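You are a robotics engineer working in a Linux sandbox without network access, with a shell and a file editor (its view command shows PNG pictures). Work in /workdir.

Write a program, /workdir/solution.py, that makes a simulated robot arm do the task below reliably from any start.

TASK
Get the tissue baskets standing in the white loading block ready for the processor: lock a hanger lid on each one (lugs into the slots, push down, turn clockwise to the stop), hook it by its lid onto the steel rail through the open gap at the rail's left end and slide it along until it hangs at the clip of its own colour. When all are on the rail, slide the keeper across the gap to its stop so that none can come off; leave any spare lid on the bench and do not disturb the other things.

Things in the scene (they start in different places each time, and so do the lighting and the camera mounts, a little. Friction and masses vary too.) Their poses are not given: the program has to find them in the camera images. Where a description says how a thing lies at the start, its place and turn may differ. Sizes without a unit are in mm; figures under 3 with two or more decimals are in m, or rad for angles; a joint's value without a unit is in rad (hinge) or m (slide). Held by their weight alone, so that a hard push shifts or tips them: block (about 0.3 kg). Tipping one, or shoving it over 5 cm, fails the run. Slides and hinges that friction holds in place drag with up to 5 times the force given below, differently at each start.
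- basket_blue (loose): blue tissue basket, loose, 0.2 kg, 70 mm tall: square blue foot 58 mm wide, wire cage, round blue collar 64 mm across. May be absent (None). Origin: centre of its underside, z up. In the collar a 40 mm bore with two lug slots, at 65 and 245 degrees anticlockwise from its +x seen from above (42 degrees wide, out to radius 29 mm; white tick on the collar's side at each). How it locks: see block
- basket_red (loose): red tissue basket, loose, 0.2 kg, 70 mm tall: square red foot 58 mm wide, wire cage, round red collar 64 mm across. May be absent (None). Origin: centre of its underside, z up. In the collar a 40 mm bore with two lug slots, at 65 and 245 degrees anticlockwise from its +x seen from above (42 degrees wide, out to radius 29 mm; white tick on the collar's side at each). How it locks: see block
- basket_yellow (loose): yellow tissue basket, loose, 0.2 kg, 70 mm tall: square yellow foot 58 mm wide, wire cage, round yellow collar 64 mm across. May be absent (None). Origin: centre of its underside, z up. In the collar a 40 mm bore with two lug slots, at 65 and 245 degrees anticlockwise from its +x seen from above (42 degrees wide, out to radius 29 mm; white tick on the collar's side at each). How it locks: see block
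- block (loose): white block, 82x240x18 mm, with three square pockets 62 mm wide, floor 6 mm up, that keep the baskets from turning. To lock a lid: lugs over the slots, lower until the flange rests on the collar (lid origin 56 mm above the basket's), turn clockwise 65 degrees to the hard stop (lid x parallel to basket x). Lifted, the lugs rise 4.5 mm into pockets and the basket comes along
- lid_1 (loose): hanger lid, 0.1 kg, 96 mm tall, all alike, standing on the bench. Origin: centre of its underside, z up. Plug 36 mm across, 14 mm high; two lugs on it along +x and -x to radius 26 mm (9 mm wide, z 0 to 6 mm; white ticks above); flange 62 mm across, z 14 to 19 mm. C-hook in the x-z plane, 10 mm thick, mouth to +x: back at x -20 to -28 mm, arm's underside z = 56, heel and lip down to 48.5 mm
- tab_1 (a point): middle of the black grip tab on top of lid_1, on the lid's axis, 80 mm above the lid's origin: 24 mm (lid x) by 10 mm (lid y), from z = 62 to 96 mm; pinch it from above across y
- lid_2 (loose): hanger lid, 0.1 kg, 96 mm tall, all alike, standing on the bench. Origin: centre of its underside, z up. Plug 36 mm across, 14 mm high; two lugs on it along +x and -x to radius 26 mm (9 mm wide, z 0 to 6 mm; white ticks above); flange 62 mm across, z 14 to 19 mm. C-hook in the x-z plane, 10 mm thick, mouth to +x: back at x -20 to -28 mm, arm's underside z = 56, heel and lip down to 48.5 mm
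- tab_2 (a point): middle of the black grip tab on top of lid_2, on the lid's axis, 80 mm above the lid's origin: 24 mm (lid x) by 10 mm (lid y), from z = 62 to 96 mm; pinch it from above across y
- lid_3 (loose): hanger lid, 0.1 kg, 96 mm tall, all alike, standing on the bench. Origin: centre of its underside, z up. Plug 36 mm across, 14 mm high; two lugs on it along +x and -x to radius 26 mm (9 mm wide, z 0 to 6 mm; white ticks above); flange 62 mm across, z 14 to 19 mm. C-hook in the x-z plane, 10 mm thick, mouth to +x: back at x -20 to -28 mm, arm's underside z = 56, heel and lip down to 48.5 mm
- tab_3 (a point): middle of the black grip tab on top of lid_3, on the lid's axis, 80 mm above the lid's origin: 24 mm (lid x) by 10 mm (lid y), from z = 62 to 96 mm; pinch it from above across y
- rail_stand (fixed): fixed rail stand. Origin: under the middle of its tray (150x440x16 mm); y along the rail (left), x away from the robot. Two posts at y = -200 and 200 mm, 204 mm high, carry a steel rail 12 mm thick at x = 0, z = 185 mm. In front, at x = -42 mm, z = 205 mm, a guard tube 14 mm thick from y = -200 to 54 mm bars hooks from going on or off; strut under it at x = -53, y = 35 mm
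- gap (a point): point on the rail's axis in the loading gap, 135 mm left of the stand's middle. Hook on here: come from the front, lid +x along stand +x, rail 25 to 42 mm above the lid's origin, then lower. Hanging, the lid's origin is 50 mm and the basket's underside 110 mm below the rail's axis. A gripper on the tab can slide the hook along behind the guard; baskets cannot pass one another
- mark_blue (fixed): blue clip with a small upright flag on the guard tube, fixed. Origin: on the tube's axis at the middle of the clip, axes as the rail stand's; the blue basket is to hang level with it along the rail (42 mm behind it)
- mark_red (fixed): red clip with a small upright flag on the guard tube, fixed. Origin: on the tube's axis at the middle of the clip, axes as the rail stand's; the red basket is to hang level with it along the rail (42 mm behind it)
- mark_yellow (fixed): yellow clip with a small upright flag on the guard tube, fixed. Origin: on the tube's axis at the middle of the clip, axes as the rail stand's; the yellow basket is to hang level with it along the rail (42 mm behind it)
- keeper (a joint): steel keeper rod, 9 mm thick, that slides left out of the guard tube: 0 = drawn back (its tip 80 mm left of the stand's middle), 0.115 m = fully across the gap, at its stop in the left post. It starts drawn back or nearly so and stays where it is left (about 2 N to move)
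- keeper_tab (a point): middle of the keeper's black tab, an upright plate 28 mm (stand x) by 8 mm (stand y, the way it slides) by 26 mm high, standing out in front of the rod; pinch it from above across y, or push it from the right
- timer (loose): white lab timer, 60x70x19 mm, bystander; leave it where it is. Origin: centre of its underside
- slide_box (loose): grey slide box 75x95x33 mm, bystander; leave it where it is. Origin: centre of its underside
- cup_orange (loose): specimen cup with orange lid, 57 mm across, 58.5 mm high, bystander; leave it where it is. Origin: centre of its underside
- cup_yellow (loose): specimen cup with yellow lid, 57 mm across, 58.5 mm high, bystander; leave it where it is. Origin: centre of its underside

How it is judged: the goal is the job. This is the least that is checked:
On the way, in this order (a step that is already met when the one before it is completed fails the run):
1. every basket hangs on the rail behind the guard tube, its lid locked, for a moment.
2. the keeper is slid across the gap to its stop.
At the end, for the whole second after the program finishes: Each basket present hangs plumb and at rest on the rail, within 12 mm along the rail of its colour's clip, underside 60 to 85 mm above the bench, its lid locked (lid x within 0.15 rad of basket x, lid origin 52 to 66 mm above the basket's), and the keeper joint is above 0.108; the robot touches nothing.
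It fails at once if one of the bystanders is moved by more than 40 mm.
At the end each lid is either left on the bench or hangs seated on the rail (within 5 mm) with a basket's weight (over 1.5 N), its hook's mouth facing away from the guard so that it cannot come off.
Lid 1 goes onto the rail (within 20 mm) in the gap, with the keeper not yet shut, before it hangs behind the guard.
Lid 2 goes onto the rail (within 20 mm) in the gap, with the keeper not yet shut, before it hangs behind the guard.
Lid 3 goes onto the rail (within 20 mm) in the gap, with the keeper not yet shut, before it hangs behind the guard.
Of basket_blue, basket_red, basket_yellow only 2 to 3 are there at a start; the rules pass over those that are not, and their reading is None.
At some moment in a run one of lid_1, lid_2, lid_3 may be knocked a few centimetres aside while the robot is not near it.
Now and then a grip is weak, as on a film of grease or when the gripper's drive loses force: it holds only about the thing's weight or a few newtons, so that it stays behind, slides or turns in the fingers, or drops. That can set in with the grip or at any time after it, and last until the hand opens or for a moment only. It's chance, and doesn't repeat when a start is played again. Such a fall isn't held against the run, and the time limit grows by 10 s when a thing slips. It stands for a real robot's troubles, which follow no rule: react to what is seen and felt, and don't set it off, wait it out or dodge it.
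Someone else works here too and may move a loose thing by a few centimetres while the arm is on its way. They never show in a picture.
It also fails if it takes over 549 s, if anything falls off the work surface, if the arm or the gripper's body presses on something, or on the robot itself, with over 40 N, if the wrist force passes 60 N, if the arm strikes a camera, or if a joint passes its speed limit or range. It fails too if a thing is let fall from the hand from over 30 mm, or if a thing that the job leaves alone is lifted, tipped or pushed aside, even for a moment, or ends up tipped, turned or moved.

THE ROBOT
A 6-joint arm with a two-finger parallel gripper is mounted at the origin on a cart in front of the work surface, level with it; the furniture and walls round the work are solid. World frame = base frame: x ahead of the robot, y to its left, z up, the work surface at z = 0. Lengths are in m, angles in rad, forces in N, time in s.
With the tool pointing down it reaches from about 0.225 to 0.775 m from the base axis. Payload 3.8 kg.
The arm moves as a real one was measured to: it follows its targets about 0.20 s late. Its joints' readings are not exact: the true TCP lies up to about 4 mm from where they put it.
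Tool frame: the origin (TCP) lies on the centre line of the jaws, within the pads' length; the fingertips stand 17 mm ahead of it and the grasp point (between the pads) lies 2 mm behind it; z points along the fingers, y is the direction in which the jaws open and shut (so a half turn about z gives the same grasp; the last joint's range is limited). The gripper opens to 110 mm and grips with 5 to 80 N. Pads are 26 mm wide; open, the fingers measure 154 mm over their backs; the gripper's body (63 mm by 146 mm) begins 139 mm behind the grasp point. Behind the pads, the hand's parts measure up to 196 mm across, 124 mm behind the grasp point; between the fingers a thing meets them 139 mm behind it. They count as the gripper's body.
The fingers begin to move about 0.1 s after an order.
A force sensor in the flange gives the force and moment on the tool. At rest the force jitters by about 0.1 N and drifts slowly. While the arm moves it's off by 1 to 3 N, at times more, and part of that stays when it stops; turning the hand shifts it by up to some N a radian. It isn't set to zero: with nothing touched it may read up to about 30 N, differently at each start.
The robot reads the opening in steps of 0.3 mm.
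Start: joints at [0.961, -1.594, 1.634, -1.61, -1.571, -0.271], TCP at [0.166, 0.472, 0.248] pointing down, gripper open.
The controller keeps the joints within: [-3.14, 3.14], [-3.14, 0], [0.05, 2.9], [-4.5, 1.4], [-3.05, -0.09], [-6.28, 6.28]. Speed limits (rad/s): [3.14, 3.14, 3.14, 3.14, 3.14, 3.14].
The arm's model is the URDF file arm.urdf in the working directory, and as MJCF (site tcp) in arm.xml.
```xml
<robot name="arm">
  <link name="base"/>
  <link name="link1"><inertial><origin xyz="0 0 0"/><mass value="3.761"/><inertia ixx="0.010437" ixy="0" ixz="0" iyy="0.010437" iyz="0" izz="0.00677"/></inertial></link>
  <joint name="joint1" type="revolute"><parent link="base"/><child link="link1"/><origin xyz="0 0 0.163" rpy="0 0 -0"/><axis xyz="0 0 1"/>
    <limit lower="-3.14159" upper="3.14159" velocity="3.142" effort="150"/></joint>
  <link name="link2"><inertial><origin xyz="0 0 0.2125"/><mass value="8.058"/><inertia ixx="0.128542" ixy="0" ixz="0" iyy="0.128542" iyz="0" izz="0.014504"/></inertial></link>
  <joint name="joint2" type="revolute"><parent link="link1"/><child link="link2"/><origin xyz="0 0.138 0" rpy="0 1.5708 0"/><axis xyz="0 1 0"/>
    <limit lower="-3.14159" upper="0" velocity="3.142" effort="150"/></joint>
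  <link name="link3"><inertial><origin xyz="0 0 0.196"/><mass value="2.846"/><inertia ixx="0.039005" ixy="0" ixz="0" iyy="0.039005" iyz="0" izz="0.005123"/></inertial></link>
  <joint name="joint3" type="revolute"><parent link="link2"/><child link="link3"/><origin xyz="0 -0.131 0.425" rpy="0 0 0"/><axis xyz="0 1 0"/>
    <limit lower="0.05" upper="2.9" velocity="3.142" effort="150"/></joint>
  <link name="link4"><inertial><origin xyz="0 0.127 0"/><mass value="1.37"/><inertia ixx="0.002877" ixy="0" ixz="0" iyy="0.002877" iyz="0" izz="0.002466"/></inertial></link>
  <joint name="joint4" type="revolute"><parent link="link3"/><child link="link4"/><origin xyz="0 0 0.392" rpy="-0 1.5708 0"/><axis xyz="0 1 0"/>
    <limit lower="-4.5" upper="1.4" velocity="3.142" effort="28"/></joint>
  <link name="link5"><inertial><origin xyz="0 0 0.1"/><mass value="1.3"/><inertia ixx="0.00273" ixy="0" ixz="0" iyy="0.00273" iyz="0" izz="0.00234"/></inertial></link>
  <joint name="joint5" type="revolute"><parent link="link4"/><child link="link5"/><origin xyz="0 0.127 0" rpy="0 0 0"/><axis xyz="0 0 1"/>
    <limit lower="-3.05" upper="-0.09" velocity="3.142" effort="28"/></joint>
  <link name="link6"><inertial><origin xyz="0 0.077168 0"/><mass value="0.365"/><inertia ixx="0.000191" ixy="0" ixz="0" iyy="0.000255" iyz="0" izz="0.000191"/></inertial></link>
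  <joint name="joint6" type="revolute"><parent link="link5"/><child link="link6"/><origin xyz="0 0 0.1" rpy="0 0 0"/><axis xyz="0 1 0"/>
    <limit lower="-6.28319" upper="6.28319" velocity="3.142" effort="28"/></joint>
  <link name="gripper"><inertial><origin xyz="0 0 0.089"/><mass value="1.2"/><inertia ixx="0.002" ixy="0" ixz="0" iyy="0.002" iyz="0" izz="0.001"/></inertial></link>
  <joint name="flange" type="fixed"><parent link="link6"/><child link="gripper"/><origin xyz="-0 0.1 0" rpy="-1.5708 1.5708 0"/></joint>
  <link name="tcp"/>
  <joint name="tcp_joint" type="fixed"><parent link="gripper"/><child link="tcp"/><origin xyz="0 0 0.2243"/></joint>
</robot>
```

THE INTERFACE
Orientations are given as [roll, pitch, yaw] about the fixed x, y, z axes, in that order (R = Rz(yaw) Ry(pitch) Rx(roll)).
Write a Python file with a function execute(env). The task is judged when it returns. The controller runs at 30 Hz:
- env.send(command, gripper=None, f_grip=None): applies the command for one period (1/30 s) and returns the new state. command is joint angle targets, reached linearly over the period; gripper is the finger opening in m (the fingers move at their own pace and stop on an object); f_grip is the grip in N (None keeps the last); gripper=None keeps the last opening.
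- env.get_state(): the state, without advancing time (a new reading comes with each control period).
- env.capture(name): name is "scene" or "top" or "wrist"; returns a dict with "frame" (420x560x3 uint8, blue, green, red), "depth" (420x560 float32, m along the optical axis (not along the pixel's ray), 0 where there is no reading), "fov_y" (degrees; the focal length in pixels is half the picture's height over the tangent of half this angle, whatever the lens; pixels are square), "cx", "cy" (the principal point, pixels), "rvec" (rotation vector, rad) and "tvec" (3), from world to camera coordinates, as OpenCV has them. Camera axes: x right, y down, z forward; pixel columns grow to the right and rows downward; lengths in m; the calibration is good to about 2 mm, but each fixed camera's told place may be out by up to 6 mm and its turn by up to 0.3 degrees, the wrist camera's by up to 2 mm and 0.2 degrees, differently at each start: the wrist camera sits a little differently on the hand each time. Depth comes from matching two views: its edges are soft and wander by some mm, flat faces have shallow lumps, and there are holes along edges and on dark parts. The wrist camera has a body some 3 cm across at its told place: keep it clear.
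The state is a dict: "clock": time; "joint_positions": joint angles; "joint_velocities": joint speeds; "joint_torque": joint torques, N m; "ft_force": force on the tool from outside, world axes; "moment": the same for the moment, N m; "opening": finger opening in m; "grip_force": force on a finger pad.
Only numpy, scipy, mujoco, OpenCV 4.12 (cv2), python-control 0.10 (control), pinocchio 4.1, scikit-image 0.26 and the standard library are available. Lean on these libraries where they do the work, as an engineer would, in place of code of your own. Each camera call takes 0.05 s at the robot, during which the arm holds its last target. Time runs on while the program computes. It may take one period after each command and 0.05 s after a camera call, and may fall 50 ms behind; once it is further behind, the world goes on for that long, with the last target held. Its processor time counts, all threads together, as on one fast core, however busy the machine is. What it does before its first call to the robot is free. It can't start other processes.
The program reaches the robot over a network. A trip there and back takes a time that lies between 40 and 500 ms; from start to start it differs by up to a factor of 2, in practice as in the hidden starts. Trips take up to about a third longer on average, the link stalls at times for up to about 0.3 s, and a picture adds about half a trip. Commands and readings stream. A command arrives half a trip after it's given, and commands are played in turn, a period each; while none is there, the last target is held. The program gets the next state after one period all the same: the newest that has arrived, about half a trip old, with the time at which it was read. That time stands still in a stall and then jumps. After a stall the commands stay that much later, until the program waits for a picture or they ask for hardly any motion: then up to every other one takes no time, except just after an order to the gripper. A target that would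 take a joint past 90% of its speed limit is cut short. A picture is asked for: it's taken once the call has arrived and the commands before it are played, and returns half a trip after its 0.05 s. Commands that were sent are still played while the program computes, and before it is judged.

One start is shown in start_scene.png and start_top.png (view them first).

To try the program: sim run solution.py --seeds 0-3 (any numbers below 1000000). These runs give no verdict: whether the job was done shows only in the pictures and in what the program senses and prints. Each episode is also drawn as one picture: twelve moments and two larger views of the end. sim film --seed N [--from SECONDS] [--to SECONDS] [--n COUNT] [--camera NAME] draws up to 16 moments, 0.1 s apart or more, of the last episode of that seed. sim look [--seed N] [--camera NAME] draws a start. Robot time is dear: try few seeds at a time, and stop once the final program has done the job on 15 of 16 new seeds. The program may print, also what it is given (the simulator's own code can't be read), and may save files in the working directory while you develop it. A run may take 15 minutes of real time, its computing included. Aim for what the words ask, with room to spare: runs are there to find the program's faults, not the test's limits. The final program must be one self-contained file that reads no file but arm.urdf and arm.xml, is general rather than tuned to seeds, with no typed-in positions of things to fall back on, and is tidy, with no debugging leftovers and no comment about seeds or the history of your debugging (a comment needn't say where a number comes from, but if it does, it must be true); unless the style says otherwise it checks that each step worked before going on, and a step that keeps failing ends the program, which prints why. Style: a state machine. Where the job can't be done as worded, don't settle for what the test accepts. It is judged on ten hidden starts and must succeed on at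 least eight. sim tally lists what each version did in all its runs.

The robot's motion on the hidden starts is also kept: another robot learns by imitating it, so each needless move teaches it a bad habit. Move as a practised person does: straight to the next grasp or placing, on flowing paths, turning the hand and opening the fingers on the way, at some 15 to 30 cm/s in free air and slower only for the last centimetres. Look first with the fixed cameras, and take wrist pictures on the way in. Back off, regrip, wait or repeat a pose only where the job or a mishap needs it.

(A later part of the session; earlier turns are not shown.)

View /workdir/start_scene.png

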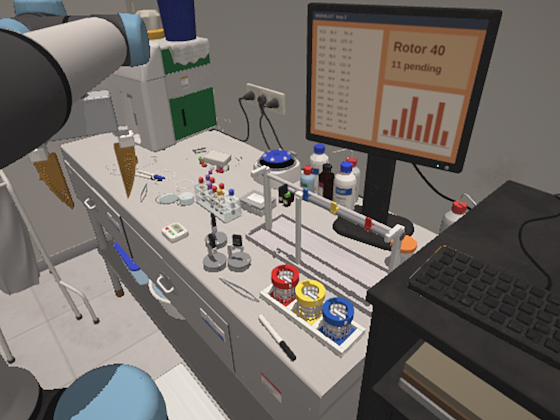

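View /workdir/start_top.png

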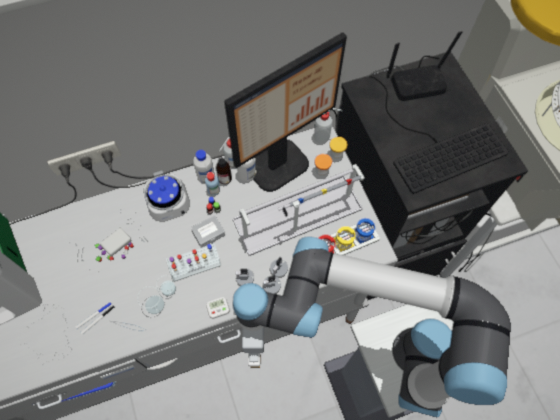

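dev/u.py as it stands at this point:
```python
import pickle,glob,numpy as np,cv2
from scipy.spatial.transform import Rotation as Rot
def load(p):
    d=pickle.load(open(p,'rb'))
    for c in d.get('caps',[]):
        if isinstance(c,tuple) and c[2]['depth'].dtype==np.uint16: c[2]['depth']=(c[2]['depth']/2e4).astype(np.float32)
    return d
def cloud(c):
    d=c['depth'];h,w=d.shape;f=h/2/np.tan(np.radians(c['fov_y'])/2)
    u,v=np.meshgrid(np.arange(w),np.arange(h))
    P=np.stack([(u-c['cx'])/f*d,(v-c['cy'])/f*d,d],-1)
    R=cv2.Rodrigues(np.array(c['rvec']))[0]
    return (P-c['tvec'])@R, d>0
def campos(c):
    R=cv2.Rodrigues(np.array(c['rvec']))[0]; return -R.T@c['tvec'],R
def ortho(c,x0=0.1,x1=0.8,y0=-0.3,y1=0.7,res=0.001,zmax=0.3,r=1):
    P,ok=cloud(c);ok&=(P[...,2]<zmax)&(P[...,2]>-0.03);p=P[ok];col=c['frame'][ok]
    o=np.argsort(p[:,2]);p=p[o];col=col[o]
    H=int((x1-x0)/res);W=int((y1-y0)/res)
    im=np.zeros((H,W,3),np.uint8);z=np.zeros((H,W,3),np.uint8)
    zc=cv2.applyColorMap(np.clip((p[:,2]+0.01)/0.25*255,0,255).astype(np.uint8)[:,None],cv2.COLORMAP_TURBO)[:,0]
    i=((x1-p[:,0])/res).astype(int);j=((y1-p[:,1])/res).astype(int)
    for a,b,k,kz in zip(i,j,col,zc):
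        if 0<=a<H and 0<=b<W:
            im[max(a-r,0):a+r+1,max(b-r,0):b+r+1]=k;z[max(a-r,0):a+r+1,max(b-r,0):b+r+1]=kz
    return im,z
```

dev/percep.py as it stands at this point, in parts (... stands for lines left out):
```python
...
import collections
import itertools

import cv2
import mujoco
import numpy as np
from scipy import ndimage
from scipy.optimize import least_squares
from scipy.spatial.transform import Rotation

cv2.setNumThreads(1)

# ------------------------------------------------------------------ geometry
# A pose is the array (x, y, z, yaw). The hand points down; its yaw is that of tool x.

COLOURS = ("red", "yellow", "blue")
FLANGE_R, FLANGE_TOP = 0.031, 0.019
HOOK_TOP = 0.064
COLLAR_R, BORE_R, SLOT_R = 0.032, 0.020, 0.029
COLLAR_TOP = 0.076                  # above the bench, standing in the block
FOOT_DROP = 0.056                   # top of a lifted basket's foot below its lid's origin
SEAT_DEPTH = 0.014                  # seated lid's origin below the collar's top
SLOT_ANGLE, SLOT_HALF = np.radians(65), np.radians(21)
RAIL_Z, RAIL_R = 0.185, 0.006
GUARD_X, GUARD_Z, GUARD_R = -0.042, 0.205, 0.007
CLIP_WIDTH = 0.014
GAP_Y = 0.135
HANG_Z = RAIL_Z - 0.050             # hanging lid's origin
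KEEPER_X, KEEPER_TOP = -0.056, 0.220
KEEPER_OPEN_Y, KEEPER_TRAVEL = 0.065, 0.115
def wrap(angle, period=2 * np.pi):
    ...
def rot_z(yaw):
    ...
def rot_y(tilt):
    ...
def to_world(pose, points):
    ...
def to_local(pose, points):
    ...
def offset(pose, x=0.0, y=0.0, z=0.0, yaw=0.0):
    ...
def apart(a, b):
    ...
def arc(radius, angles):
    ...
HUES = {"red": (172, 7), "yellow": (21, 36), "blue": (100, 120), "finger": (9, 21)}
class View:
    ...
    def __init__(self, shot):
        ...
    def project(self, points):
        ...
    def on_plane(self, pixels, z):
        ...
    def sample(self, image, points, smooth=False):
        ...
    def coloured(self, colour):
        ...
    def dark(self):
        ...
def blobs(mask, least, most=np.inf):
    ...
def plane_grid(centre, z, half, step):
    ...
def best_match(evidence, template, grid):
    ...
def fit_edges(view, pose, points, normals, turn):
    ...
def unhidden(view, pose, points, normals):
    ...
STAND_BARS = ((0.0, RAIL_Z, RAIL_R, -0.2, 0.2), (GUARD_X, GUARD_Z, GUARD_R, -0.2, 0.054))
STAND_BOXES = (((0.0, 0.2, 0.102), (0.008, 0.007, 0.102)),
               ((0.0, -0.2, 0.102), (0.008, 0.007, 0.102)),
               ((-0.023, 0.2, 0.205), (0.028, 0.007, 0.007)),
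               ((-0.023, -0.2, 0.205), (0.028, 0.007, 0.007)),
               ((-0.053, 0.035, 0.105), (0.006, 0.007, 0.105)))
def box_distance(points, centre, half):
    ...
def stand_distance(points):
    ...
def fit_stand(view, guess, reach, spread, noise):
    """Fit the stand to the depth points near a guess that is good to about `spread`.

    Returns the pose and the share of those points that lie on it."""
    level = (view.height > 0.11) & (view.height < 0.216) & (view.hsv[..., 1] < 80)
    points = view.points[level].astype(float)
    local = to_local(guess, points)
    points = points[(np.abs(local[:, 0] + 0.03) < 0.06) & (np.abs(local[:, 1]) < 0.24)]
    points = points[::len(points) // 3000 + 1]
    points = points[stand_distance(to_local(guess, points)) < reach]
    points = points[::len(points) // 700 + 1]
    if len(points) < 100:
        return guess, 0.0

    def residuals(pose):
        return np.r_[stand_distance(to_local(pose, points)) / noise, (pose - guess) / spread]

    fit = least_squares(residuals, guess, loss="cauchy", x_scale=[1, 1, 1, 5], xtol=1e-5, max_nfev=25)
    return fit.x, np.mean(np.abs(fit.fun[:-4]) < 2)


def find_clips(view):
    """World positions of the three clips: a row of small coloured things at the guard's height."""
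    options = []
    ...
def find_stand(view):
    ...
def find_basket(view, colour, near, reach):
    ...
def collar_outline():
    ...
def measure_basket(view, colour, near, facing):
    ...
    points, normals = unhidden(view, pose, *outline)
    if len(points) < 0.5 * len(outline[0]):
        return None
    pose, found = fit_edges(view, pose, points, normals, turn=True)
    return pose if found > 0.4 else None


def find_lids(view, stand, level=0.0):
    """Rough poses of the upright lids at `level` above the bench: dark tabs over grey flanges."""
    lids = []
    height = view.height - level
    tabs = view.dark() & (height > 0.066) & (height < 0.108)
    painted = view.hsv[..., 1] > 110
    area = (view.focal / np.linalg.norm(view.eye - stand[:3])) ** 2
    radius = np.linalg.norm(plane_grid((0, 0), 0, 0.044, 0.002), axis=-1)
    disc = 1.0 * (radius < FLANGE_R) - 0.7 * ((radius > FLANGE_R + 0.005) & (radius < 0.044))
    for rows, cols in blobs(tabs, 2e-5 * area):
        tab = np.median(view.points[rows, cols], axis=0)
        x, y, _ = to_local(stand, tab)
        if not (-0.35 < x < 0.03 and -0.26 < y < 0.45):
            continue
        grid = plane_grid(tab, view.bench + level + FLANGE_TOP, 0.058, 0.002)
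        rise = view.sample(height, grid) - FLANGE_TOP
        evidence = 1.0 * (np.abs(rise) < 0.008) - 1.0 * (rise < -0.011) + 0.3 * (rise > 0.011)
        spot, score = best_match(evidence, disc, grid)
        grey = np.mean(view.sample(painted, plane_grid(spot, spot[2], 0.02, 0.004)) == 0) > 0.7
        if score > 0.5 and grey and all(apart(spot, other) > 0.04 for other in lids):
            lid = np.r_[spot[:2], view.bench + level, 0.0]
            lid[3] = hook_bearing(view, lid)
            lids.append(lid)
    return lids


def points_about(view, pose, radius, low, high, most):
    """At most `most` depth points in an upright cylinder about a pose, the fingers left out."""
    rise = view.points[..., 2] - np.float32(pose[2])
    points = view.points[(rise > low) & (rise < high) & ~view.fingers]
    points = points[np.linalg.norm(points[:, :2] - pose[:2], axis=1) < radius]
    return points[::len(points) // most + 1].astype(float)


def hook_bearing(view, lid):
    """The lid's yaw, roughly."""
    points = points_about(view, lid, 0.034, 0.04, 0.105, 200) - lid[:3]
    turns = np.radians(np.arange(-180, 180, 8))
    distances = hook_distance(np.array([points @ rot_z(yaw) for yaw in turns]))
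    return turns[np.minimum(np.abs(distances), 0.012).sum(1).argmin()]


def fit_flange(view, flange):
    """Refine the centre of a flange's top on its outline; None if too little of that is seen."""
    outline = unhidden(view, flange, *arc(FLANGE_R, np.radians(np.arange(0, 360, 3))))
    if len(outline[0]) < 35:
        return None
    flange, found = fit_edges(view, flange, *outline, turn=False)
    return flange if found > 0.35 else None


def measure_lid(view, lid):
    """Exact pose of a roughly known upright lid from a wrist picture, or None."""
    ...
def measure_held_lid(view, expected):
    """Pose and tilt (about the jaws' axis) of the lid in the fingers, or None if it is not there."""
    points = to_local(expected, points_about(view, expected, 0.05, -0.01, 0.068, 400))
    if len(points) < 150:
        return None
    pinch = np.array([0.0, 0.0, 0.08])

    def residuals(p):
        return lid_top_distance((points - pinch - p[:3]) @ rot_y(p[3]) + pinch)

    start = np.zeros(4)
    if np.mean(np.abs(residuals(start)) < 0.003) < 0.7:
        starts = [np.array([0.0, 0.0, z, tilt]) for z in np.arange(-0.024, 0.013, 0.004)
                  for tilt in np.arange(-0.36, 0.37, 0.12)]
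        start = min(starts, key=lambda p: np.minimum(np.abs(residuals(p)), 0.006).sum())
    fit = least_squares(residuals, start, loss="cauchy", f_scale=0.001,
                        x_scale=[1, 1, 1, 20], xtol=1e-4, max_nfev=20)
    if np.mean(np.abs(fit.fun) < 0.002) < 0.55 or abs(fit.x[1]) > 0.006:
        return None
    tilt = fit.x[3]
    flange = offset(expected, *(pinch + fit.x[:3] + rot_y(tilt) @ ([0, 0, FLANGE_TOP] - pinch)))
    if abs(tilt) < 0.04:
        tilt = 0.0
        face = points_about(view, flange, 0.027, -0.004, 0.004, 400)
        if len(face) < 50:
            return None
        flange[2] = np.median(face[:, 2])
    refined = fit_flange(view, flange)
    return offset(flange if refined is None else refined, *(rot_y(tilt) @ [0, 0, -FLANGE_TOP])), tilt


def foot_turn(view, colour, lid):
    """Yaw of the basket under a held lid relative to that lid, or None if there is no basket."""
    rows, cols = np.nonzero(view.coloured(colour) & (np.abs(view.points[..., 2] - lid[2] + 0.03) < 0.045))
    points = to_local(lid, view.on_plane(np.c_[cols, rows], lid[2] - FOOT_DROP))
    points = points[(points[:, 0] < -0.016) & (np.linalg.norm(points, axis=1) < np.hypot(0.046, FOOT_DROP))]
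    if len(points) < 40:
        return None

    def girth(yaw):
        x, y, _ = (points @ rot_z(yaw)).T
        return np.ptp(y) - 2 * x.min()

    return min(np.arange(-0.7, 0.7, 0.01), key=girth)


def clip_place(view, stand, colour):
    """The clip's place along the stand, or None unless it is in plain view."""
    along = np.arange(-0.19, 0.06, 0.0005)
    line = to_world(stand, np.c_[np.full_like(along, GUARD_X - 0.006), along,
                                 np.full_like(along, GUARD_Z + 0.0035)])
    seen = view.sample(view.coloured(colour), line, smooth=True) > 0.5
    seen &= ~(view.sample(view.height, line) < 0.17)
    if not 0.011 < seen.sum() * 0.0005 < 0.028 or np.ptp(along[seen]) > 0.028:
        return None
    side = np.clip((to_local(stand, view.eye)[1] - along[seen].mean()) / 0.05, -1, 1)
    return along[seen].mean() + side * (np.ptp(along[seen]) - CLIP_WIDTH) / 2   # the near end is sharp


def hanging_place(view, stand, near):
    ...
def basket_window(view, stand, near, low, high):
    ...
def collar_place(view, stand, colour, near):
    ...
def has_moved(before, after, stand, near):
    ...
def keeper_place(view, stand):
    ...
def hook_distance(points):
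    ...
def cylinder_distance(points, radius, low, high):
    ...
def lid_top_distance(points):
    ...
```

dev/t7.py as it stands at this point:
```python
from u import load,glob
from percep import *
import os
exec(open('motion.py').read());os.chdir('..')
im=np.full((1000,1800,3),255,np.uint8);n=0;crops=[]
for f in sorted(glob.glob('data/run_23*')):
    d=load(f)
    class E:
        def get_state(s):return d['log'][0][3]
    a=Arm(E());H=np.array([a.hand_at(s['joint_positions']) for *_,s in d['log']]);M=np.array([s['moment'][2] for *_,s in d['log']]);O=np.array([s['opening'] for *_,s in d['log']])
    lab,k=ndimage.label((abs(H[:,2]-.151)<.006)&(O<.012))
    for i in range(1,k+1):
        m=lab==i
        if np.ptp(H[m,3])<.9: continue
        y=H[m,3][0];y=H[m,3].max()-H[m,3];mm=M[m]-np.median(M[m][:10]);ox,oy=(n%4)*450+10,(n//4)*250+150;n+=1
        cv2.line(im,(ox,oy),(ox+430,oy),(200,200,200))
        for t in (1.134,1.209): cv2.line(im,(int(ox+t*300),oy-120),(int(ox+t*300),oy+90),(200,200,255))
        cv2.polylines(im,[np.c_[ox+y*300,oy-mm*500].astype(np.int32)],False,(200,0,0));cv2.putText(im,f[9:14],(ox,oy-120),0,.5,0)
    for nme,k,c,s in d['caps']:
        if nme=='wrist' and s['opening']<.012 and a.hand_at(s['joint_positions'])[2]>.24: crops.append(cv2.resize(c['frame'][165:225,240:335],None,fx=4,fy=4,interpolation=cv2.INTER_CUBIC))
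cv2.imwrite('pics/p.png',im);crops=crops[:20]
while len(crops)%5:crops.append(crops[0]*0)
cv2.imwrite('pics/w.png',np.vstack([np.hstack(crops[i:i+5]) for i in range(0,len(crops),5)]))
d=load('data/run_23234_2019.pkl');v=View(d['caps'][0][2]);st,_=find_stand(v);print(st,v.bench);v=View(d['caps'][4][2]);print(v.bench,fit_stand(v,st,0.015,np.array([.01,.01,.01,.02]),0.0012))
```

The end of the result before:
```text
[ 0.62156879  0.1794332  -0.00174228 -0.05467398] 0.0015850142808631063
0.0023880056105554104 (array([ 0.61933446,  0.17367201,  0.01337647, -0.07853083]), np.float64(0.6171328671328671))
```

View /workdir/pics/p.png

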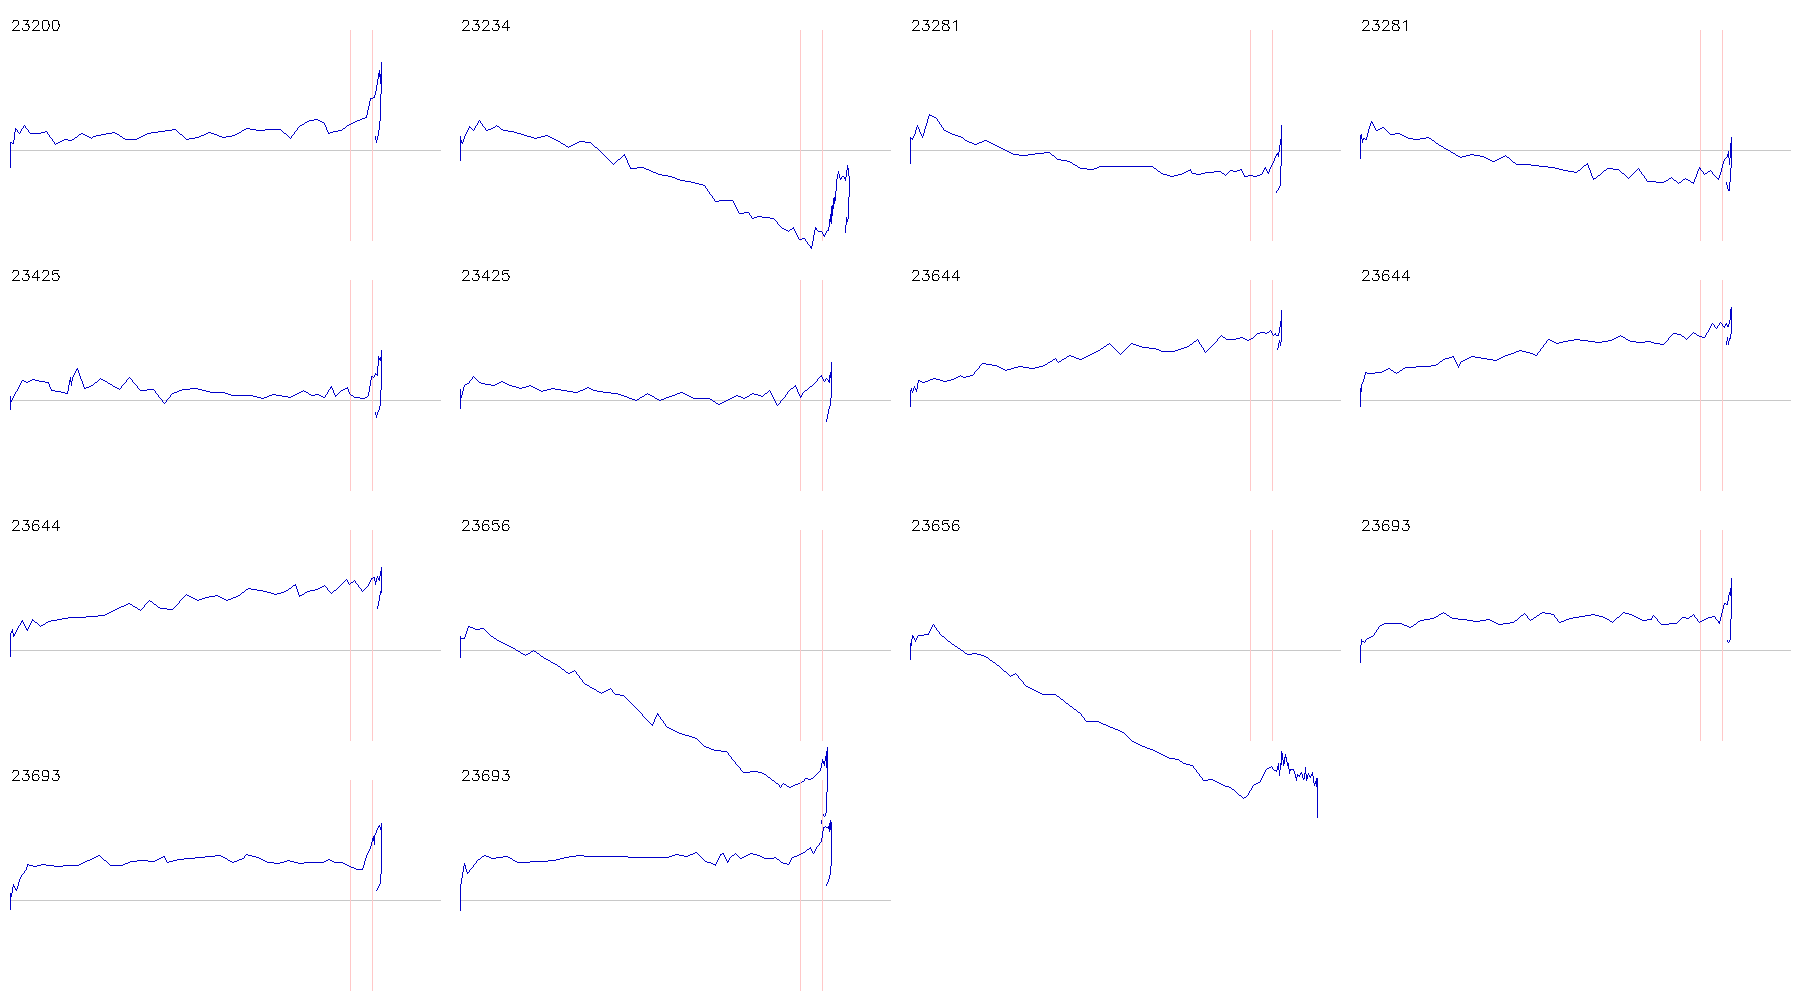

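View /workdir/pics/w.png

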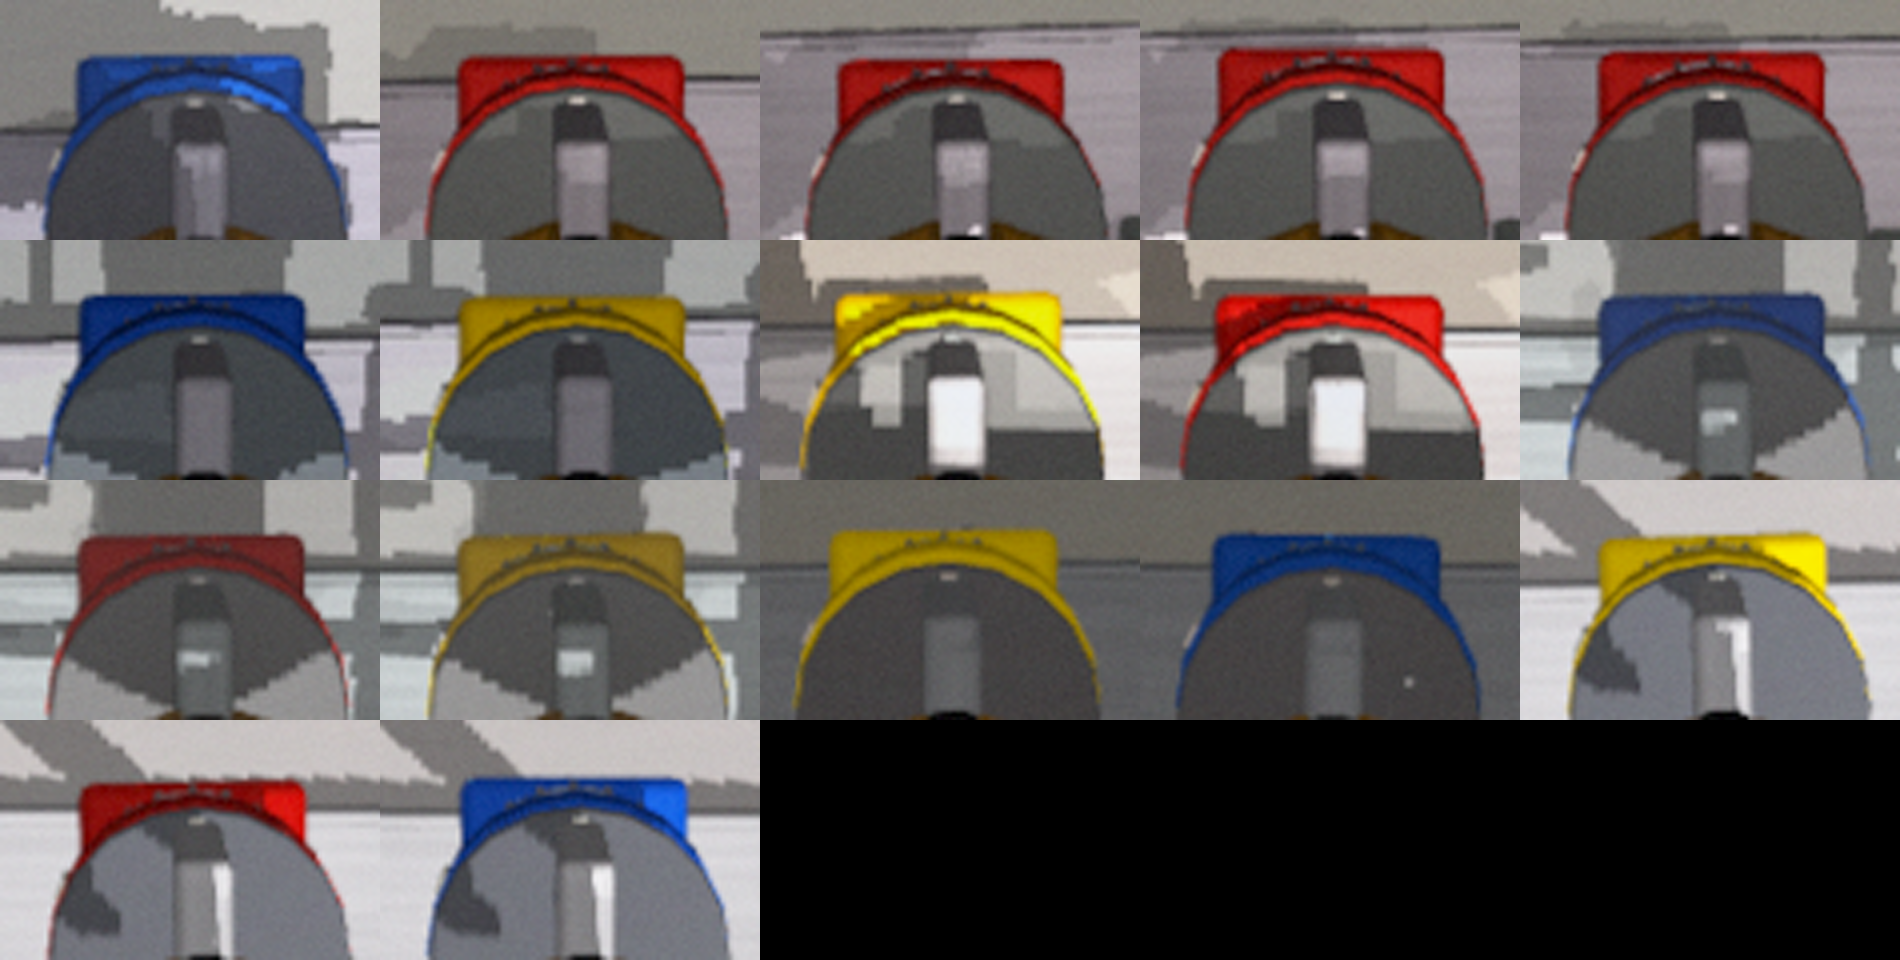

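```bash
cd /workdir/dev; python - <<'E'
s=open('percep.py').read()
a=s.index("def find_lids");b=s.index("def fit_flange")
s=s[:a]+'''def find_lids(view, stand, level=0.0):
    """Rough poses of the upright lids at `level` above the bench: dark tabs over grey flanges."""
    lids = []
    height = view.height - level
    tabs = view.dark() & (height > 0.066) & (height < 0.108)
    painted = view.hsv[..., 1] > 110
    area = (view.focal / np.linalg.norm(view.eye - stand[:3])) ** 2
    radius = np.linalg.norm(plane_grid((0, 0), 0, 0.044, 0.002), axis=-1)
    disc = 1.0 * (radius < FLANGE_R) - 0.7 * ((radius > FLANGE_R + 0.005) & (radius < 0.044))
    for rows, cols in blobs(tabs, 2e-5 * area):
        tab = np.median(view.points[rows, cols], axis=0)
        x, y, _ = to_local(stand, tab)
        if not (-0.35 < x < -0.04 and -0.26 < y < 0.45) or any(apart(tab, lid) < 0.04 for lid in lids):
            continue
        grid = plane_grid(tab, view.bench + level + FLANGE_TOP, 0.058, 0.002)
        rise = view.sample(height, grid) - FLANGE_TOP
        evidence = 1.0 * (np.abs(rise) < 0.008) - 1.0 * (rise < -0.011) + 0.3 * (rise > 0.011)
        spot, score = best_match(evidence, disc, grid)
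        grey = np.mean(view.sample(painted, plane_grid(spot, spot[2], 0.02, 0.004)) == 0) > 0.7
        if score > 0.45 and grey:
            lid = np.r_[spot[:2], view.bench + level, 0.0]
            lid[3], misfit = hook_bearing(view, lid)
            DBG.append((to_local(stand,lid[:3])[:2].round(3),round(score,2),round(misfit,4)))
            if misfit < 0.0055:
                lids.append(lid)
    return lids


def points_about(view, pose, radius, low, high, most):
    """At most `most` depth points in an upright cylinder about a pose, the fingers left out."""
    rise = view.points[..., 2] - np.float32(pose[2])
    points = view.points[(rise > low) & (rise < high) & ~view.fingers]
    points = points[np.linalg.norm(points[:, :2] - pose[:2], axis=1) < radius]
    return points[::len(points) // most + 1].astype(float)


def hook_bearing(view, lid):
    """The lid's yaw, roughly, and how far the points above its flange lie from such a hook."""
    points = points_about(view, lid, 0.034, 0.04, 0.12, 200) - lid[:3]
    if len(points) < 20:
        return 0.0, np.inf
    turns = np.radians(np.arange(-180, 180, 8))
    distances = hook_distance(np.array([points @ rot_z(yaw) for yaw in turns]))
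    misfits = np.minimum(np.abs(distances), 0.012).mean(1)
    return turns[misfits.argmin()], misfits.min()

DBG=[]
'''+s[b:]
s=s.replace('''    fit = least_squares(residuals, guess, loss="cauchy", x_scale=[1, 1, 1, 5], xtol=1e-5, max_nfev=25)
''','''    starts = [offset(guess, x=x) for x in np.arange(-reach, reach, 0.003) * 0.8]
    start = min(starts, key=lambda pose: np.minimum(np.abs(residuals(pose)), 3).sum())
    fit = least_squares(residuals, start, loss="cauchy", x_scale=spread, xtol=1e-5, max_nfev=25,
                        bounds=(guess - 3 * spread, guess + 3 * spread))
''')
a=s.index("    def girth");b=s.index("def clip_place")
s=s[:a]+'''    def girth(yaw):
        x, y, _ = (points @ rot_z(yaw)).T
        return np.ptp(y) - 2 * x.min()

    rough = min(np.arange(-0.7, 0.7, 0.02), key=girth)
    if abs(rough) > 0.2:
        return rough
    strips = np.arange(-0.022, 0.023, 0.002)
    front = [points[np.abs(points[:, 1] - y) < 0.001, 0].min(initial=0.0) for y in strips]
    return -np.arctan(theilslopes(front, strips).slope)


'''+s[b:]
s=s.replace("from scipy.spatial.transform import Rotation","from scipy.stats import theilslopes")
s=s.replace('''    if abs(tilt) < 0.04:
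        tilt = 0.0
''','''    swung = -to_local(expected, flange[:3])[0] / (pinch[2] - FLANGE_TOP)
    if abs(tilt) < 0.1 and (abs(tilt) < 0.04 or swung / tilt < 0.6):    # a real tilt swings the flange aside
        tilt = 0.0
''')
open('percep.py','w').write(s)
E
cat > t8.py <<'E'
from u import load,glob
from percep import *
import os,time
exec(open('motion.py').read());os.chdir('..')
np.set_printoptions(precision=4,suppress=True,linewidth=170)
for f in sorted(glob.glob('data/run_23*')):
    d=load(f);print(f)
    class E:
        def get_state(s):return d['log'][0][3]
    a=Arm(E());a.state=d['caps'][1][3];a.learn_mount(View(d['caps'][1][2]));st,cl=find_stand(View(d['caps'][0][2]))
    for i,(n,k,c,s) in enumerate(d['caps'][:16]):
        v=View(c)
        if n=='scene':
          for lv in (0,.066):
            DBG.clear();find_lids(v,st,lv)
            if DBG and (i==0 or lv>0 or len(DBG)>2): print('  ',i,n,lv,*DBG)
        else:
            h=a.hand_in(v);DBG.clear();find_lids(v,st,0);find_lids(v,st,.066);b=[x for x in DBG if x[2]>.004]
            if b: print('  ',i,n,*b)
            if h[2]>.24 and s['opening']<.012:
                g=st.copy();g[2]=v.bench+.001;r=fit_stand(v,g,0.015,np.array([.006,.006,.001,.02]),0.0012)
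                m=measure_held_lid(v,offset(h[:4],z=-.084));print('  ',i,'stand',r[0],round(r[1],2),round(v.bench,4),m and (m[1],[round(t,3) for c in COLOURS if (t:=foot_turn(v,c,m[0])) is not None]))
E
python t8.py | sed -E 's/np.float(64|32)//g;s/array//g'
```

```text
data/run_23121_2025.pkl
   0 scene 0 (([-0.182,  0.248]), (1.21), (0.0041)) (([-0.138,  0.156]), (0.59), (0.005)) (([-0.18 ,  0.093]), (1.07), (0.0044)) (([-0.187, -0.102]), (0.65), (0.0073))
   4 scene 0 (([-0.181,  0.248]), (1.26), (0.0031)) (([-0.139,  0.155]), (0.55), (0.0045)) (([-0.178,  0.094]), (1.11), (0.0038)) (([-0.185, -0.092]), (0.62), (0.006))
   7 scene 0 (([-0.179,  0.25 ]), (1.22), (0.0039)) (([-0.138,  0.158]), (0.59), (0.0045)) (([-0.178,  0.092]), (1.07), (0.004)) (([-0.184, -0.034]), (0.65), (0.0078)) (([-0.186, -0.088]), (0.65), (0.0057))
   10 scene 0 (([-0.127,  0.398]), (0.45), (0.0062)) (([-0.179,  0.248]), (1.18), (0.004)) (([-0.138,  0.16 ]), (0.6), (0.004)) (([-0.179,  0.093]), (1.11), (0.0045)) (([-0.182, -0.029]), (0.64), (0.0071)) (([-0.186, -0.09 ]), (0.63), (0.0059))
data/run_23200_2017.pkl
   0 scene 0 (([-0.195,  0.252]), (1.11), (0.0034)) (([-0.262,  0.229]), (1.14), (0.0036)) (([-0.265,  0.091]), (1.22), (0.0028)) (([-0.209, -0.065]), (0.69), (0.0062)) (([-0.212, -0.067]), (0.69), (0.0065))
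   3 wrist (([-0.168,  0.019]), (0.49), (0.0087)) (([-0.165,  0.019]), (0.47), (0.0088))
   4 stand [ 0.6256  0.1597  0.0011 -0.0859] 0.85 0.0002 (0.0, [(-0.0)])
   6 wrist (([-0.254,  0.225]), (0.77), (0.0045))
data/run_23234_2019.pkl
   0 scene 0 (([-0.151,  0.236]), (0.91), (0.0038)) (([-0.261,  0.187]), (1.07), (0.0045)) (([-0.212,  0.134]), (1.24), (0.004))
   3 wrist (([-0.161,  0.047]), (0.51), (0.0088)) (([-0.161,  0.047]), (0.51), (0.0089))
   4 stand [ 0.6195  0.1747  0.0023 -0.047 ] 0.85 0.0024 (0.0, [(0.036)])
   6 stand [ 0.6199  0.1765  0.0024 -0.0507] 0.85 0.0025 (0.0, [(0.046)])
   8 stand [ 0.6197  0.1767  0.0023 -0.0505] 0.84 0.0025 (0.0, [(0.048)])
   10 stand [ 0.6196  0.1774  0.0022 -0.0509] 0.83 0.0025 (0.0, [(0.039)])
data/run_23281_2021.pkl
   0 scene 0 (([-0.152,  0.223]), (1.15), (0.0042)) (([-0.216,  0.262]), (0.88), (0.0049)) (([-0.277,  0.17 ]), (1.28), (0.004))
   3 wrist (([-0.162,  0.035]), (0.51), (0.0088))
   4 stand [0.625  0.1773 0.0051 0.0562] 0.86 0.0042 (0.0, [(-0.0)])
   7 wrist (([-0.142,  0.112]), (0.51), (0.0086))
   8 stand [0.6249 0.1734 0.005  0.0552] 0.74 0.0043 (0.0, [(0.073)])
data/run_23425_2053.pkl
   0 scene 0 (([-0.176,  0.29 ]), (0.81), (0.0032)) (([-0.217,  0.199]), (1.25), (0.0046)) (([-0.17 ,  0.141]), (1.08), (0.0035))
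   3 wrist (([-0.136, -0.001]), (0.45), (0.0086))
   4 stand [0.6085 0.1542 0.0024 0.0406] 0.86 0.0016 (0.0, [(-0.0)])
   7 wrist (([-0.133,  0.071]), (0.48), (0.0085)) (([-0.142,  0.075]), (0.46), (0.0082))
   8 stand [0.6087 0.1539 0.0023 0.0388] 0.85 0.0015 (0.0, [(-0.0)])
data/run_23644_2061.pkl
   0 scene 0 (([-0.113,  0.263]), (0.71), (0.0032)) (([-0.191,  0.326]), (1.15), (0.0041)) (([-0.189,  0.203]), (1.25), (0.0034))
   3 wrist (([-0.147,  0.058]), (0.51), (0.0088))
   4 stand [0.6234 0.1502 0.004  0.0386] 0.85 0.0043 (0.0, [(0.025)])
   6 wrist (([-0.071,  0.371]), (0.48), (0.007))
   8 stand [0.6232 0.1497 0.0039 0.0386] 0.87 0.0043 (0.0, [(0.042)])
   10 wrist (([-0.082,  0.368]), (0.52), (0.0076))
   11 wrist (([-0.179, -0.089]), (0.52), (0.009))
   12 stand [0.6232 0.1498 0.0039 0.0389] 0.77 0.0042 (0.0, [(0.032)])
   15 wrist (([-0.082,  0.368]), (0.53), (0.008))
data/run_23656_2069.pkl
   0 scene 0 (([-0.172,  0.269]), (1.19), (0.0034)) (([-0.226,  0.299]), (0.97), (0.0039)) (([-0.293,  0.171]), (1.1), (0.0041))
   3 wrist (([-0.171,  0.047]), (0.53), (0.0089)) (([-0.174,  0.049]), (0.49), (0.0089))
   4 wrist (([-0.205, -0.034]), (0.53), (0.0083)) (([-0.203, -0.04 ]), (0.6), (0.0079)) (([-0.181, -0.033]), (0.52), (0.0072))
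   5 wrist (([-0.205, -0.033]), (0.52), (0.0083))
   6 stand [ 0.6276  0.1426  0.0016 -0.0729] 0.87 0.0003 (0.0, [(-0.0)])
   9 wrist (([-0.164, -0.102]), (0.52), (0.0086))
   10 wrist (([-0.193, -0.155]), (0.49), (0.0076))
   11 wrist (([-0.193, -0.155]), (0.49), (0.0075))
   12 stand [ 0.6271  0.1421  0.0014 -0.0718] 0.85 0.0003 (0.0, [(-0.0)])
data/run_23693_2079.pkl
   0 scene 0 (([-0.139,  0.249]), (1.11), (0.0041)) (([-0.277,  0.304]), (1.23), (0.0027)) (([-0.261,  0.087]), (1.25), (0.0027))
   3 wrist (([-0.15 , -0.111]), (0.52), (0.0086))
   4 stand [ 0.6231  0.1451  0.0022 -0.0925] 0.85 0.0025 (0.0, [(-0.0)])
   7 wrist (([-0.168, -0.039]), (0.51), (0.0089))
   8 stand [ 0.6229  0.1456  0.0021 -0.094 ] 0.85 0.0025 (0.0, [(0.046)])
   11 wrist (([-0.189,  0.031]), (0.52), (0.0089))
   12 stand [ 0.6232  0.145   0.0023 -0.0984] 0.73 0.0025 (0.0, [(-0.0)])
```

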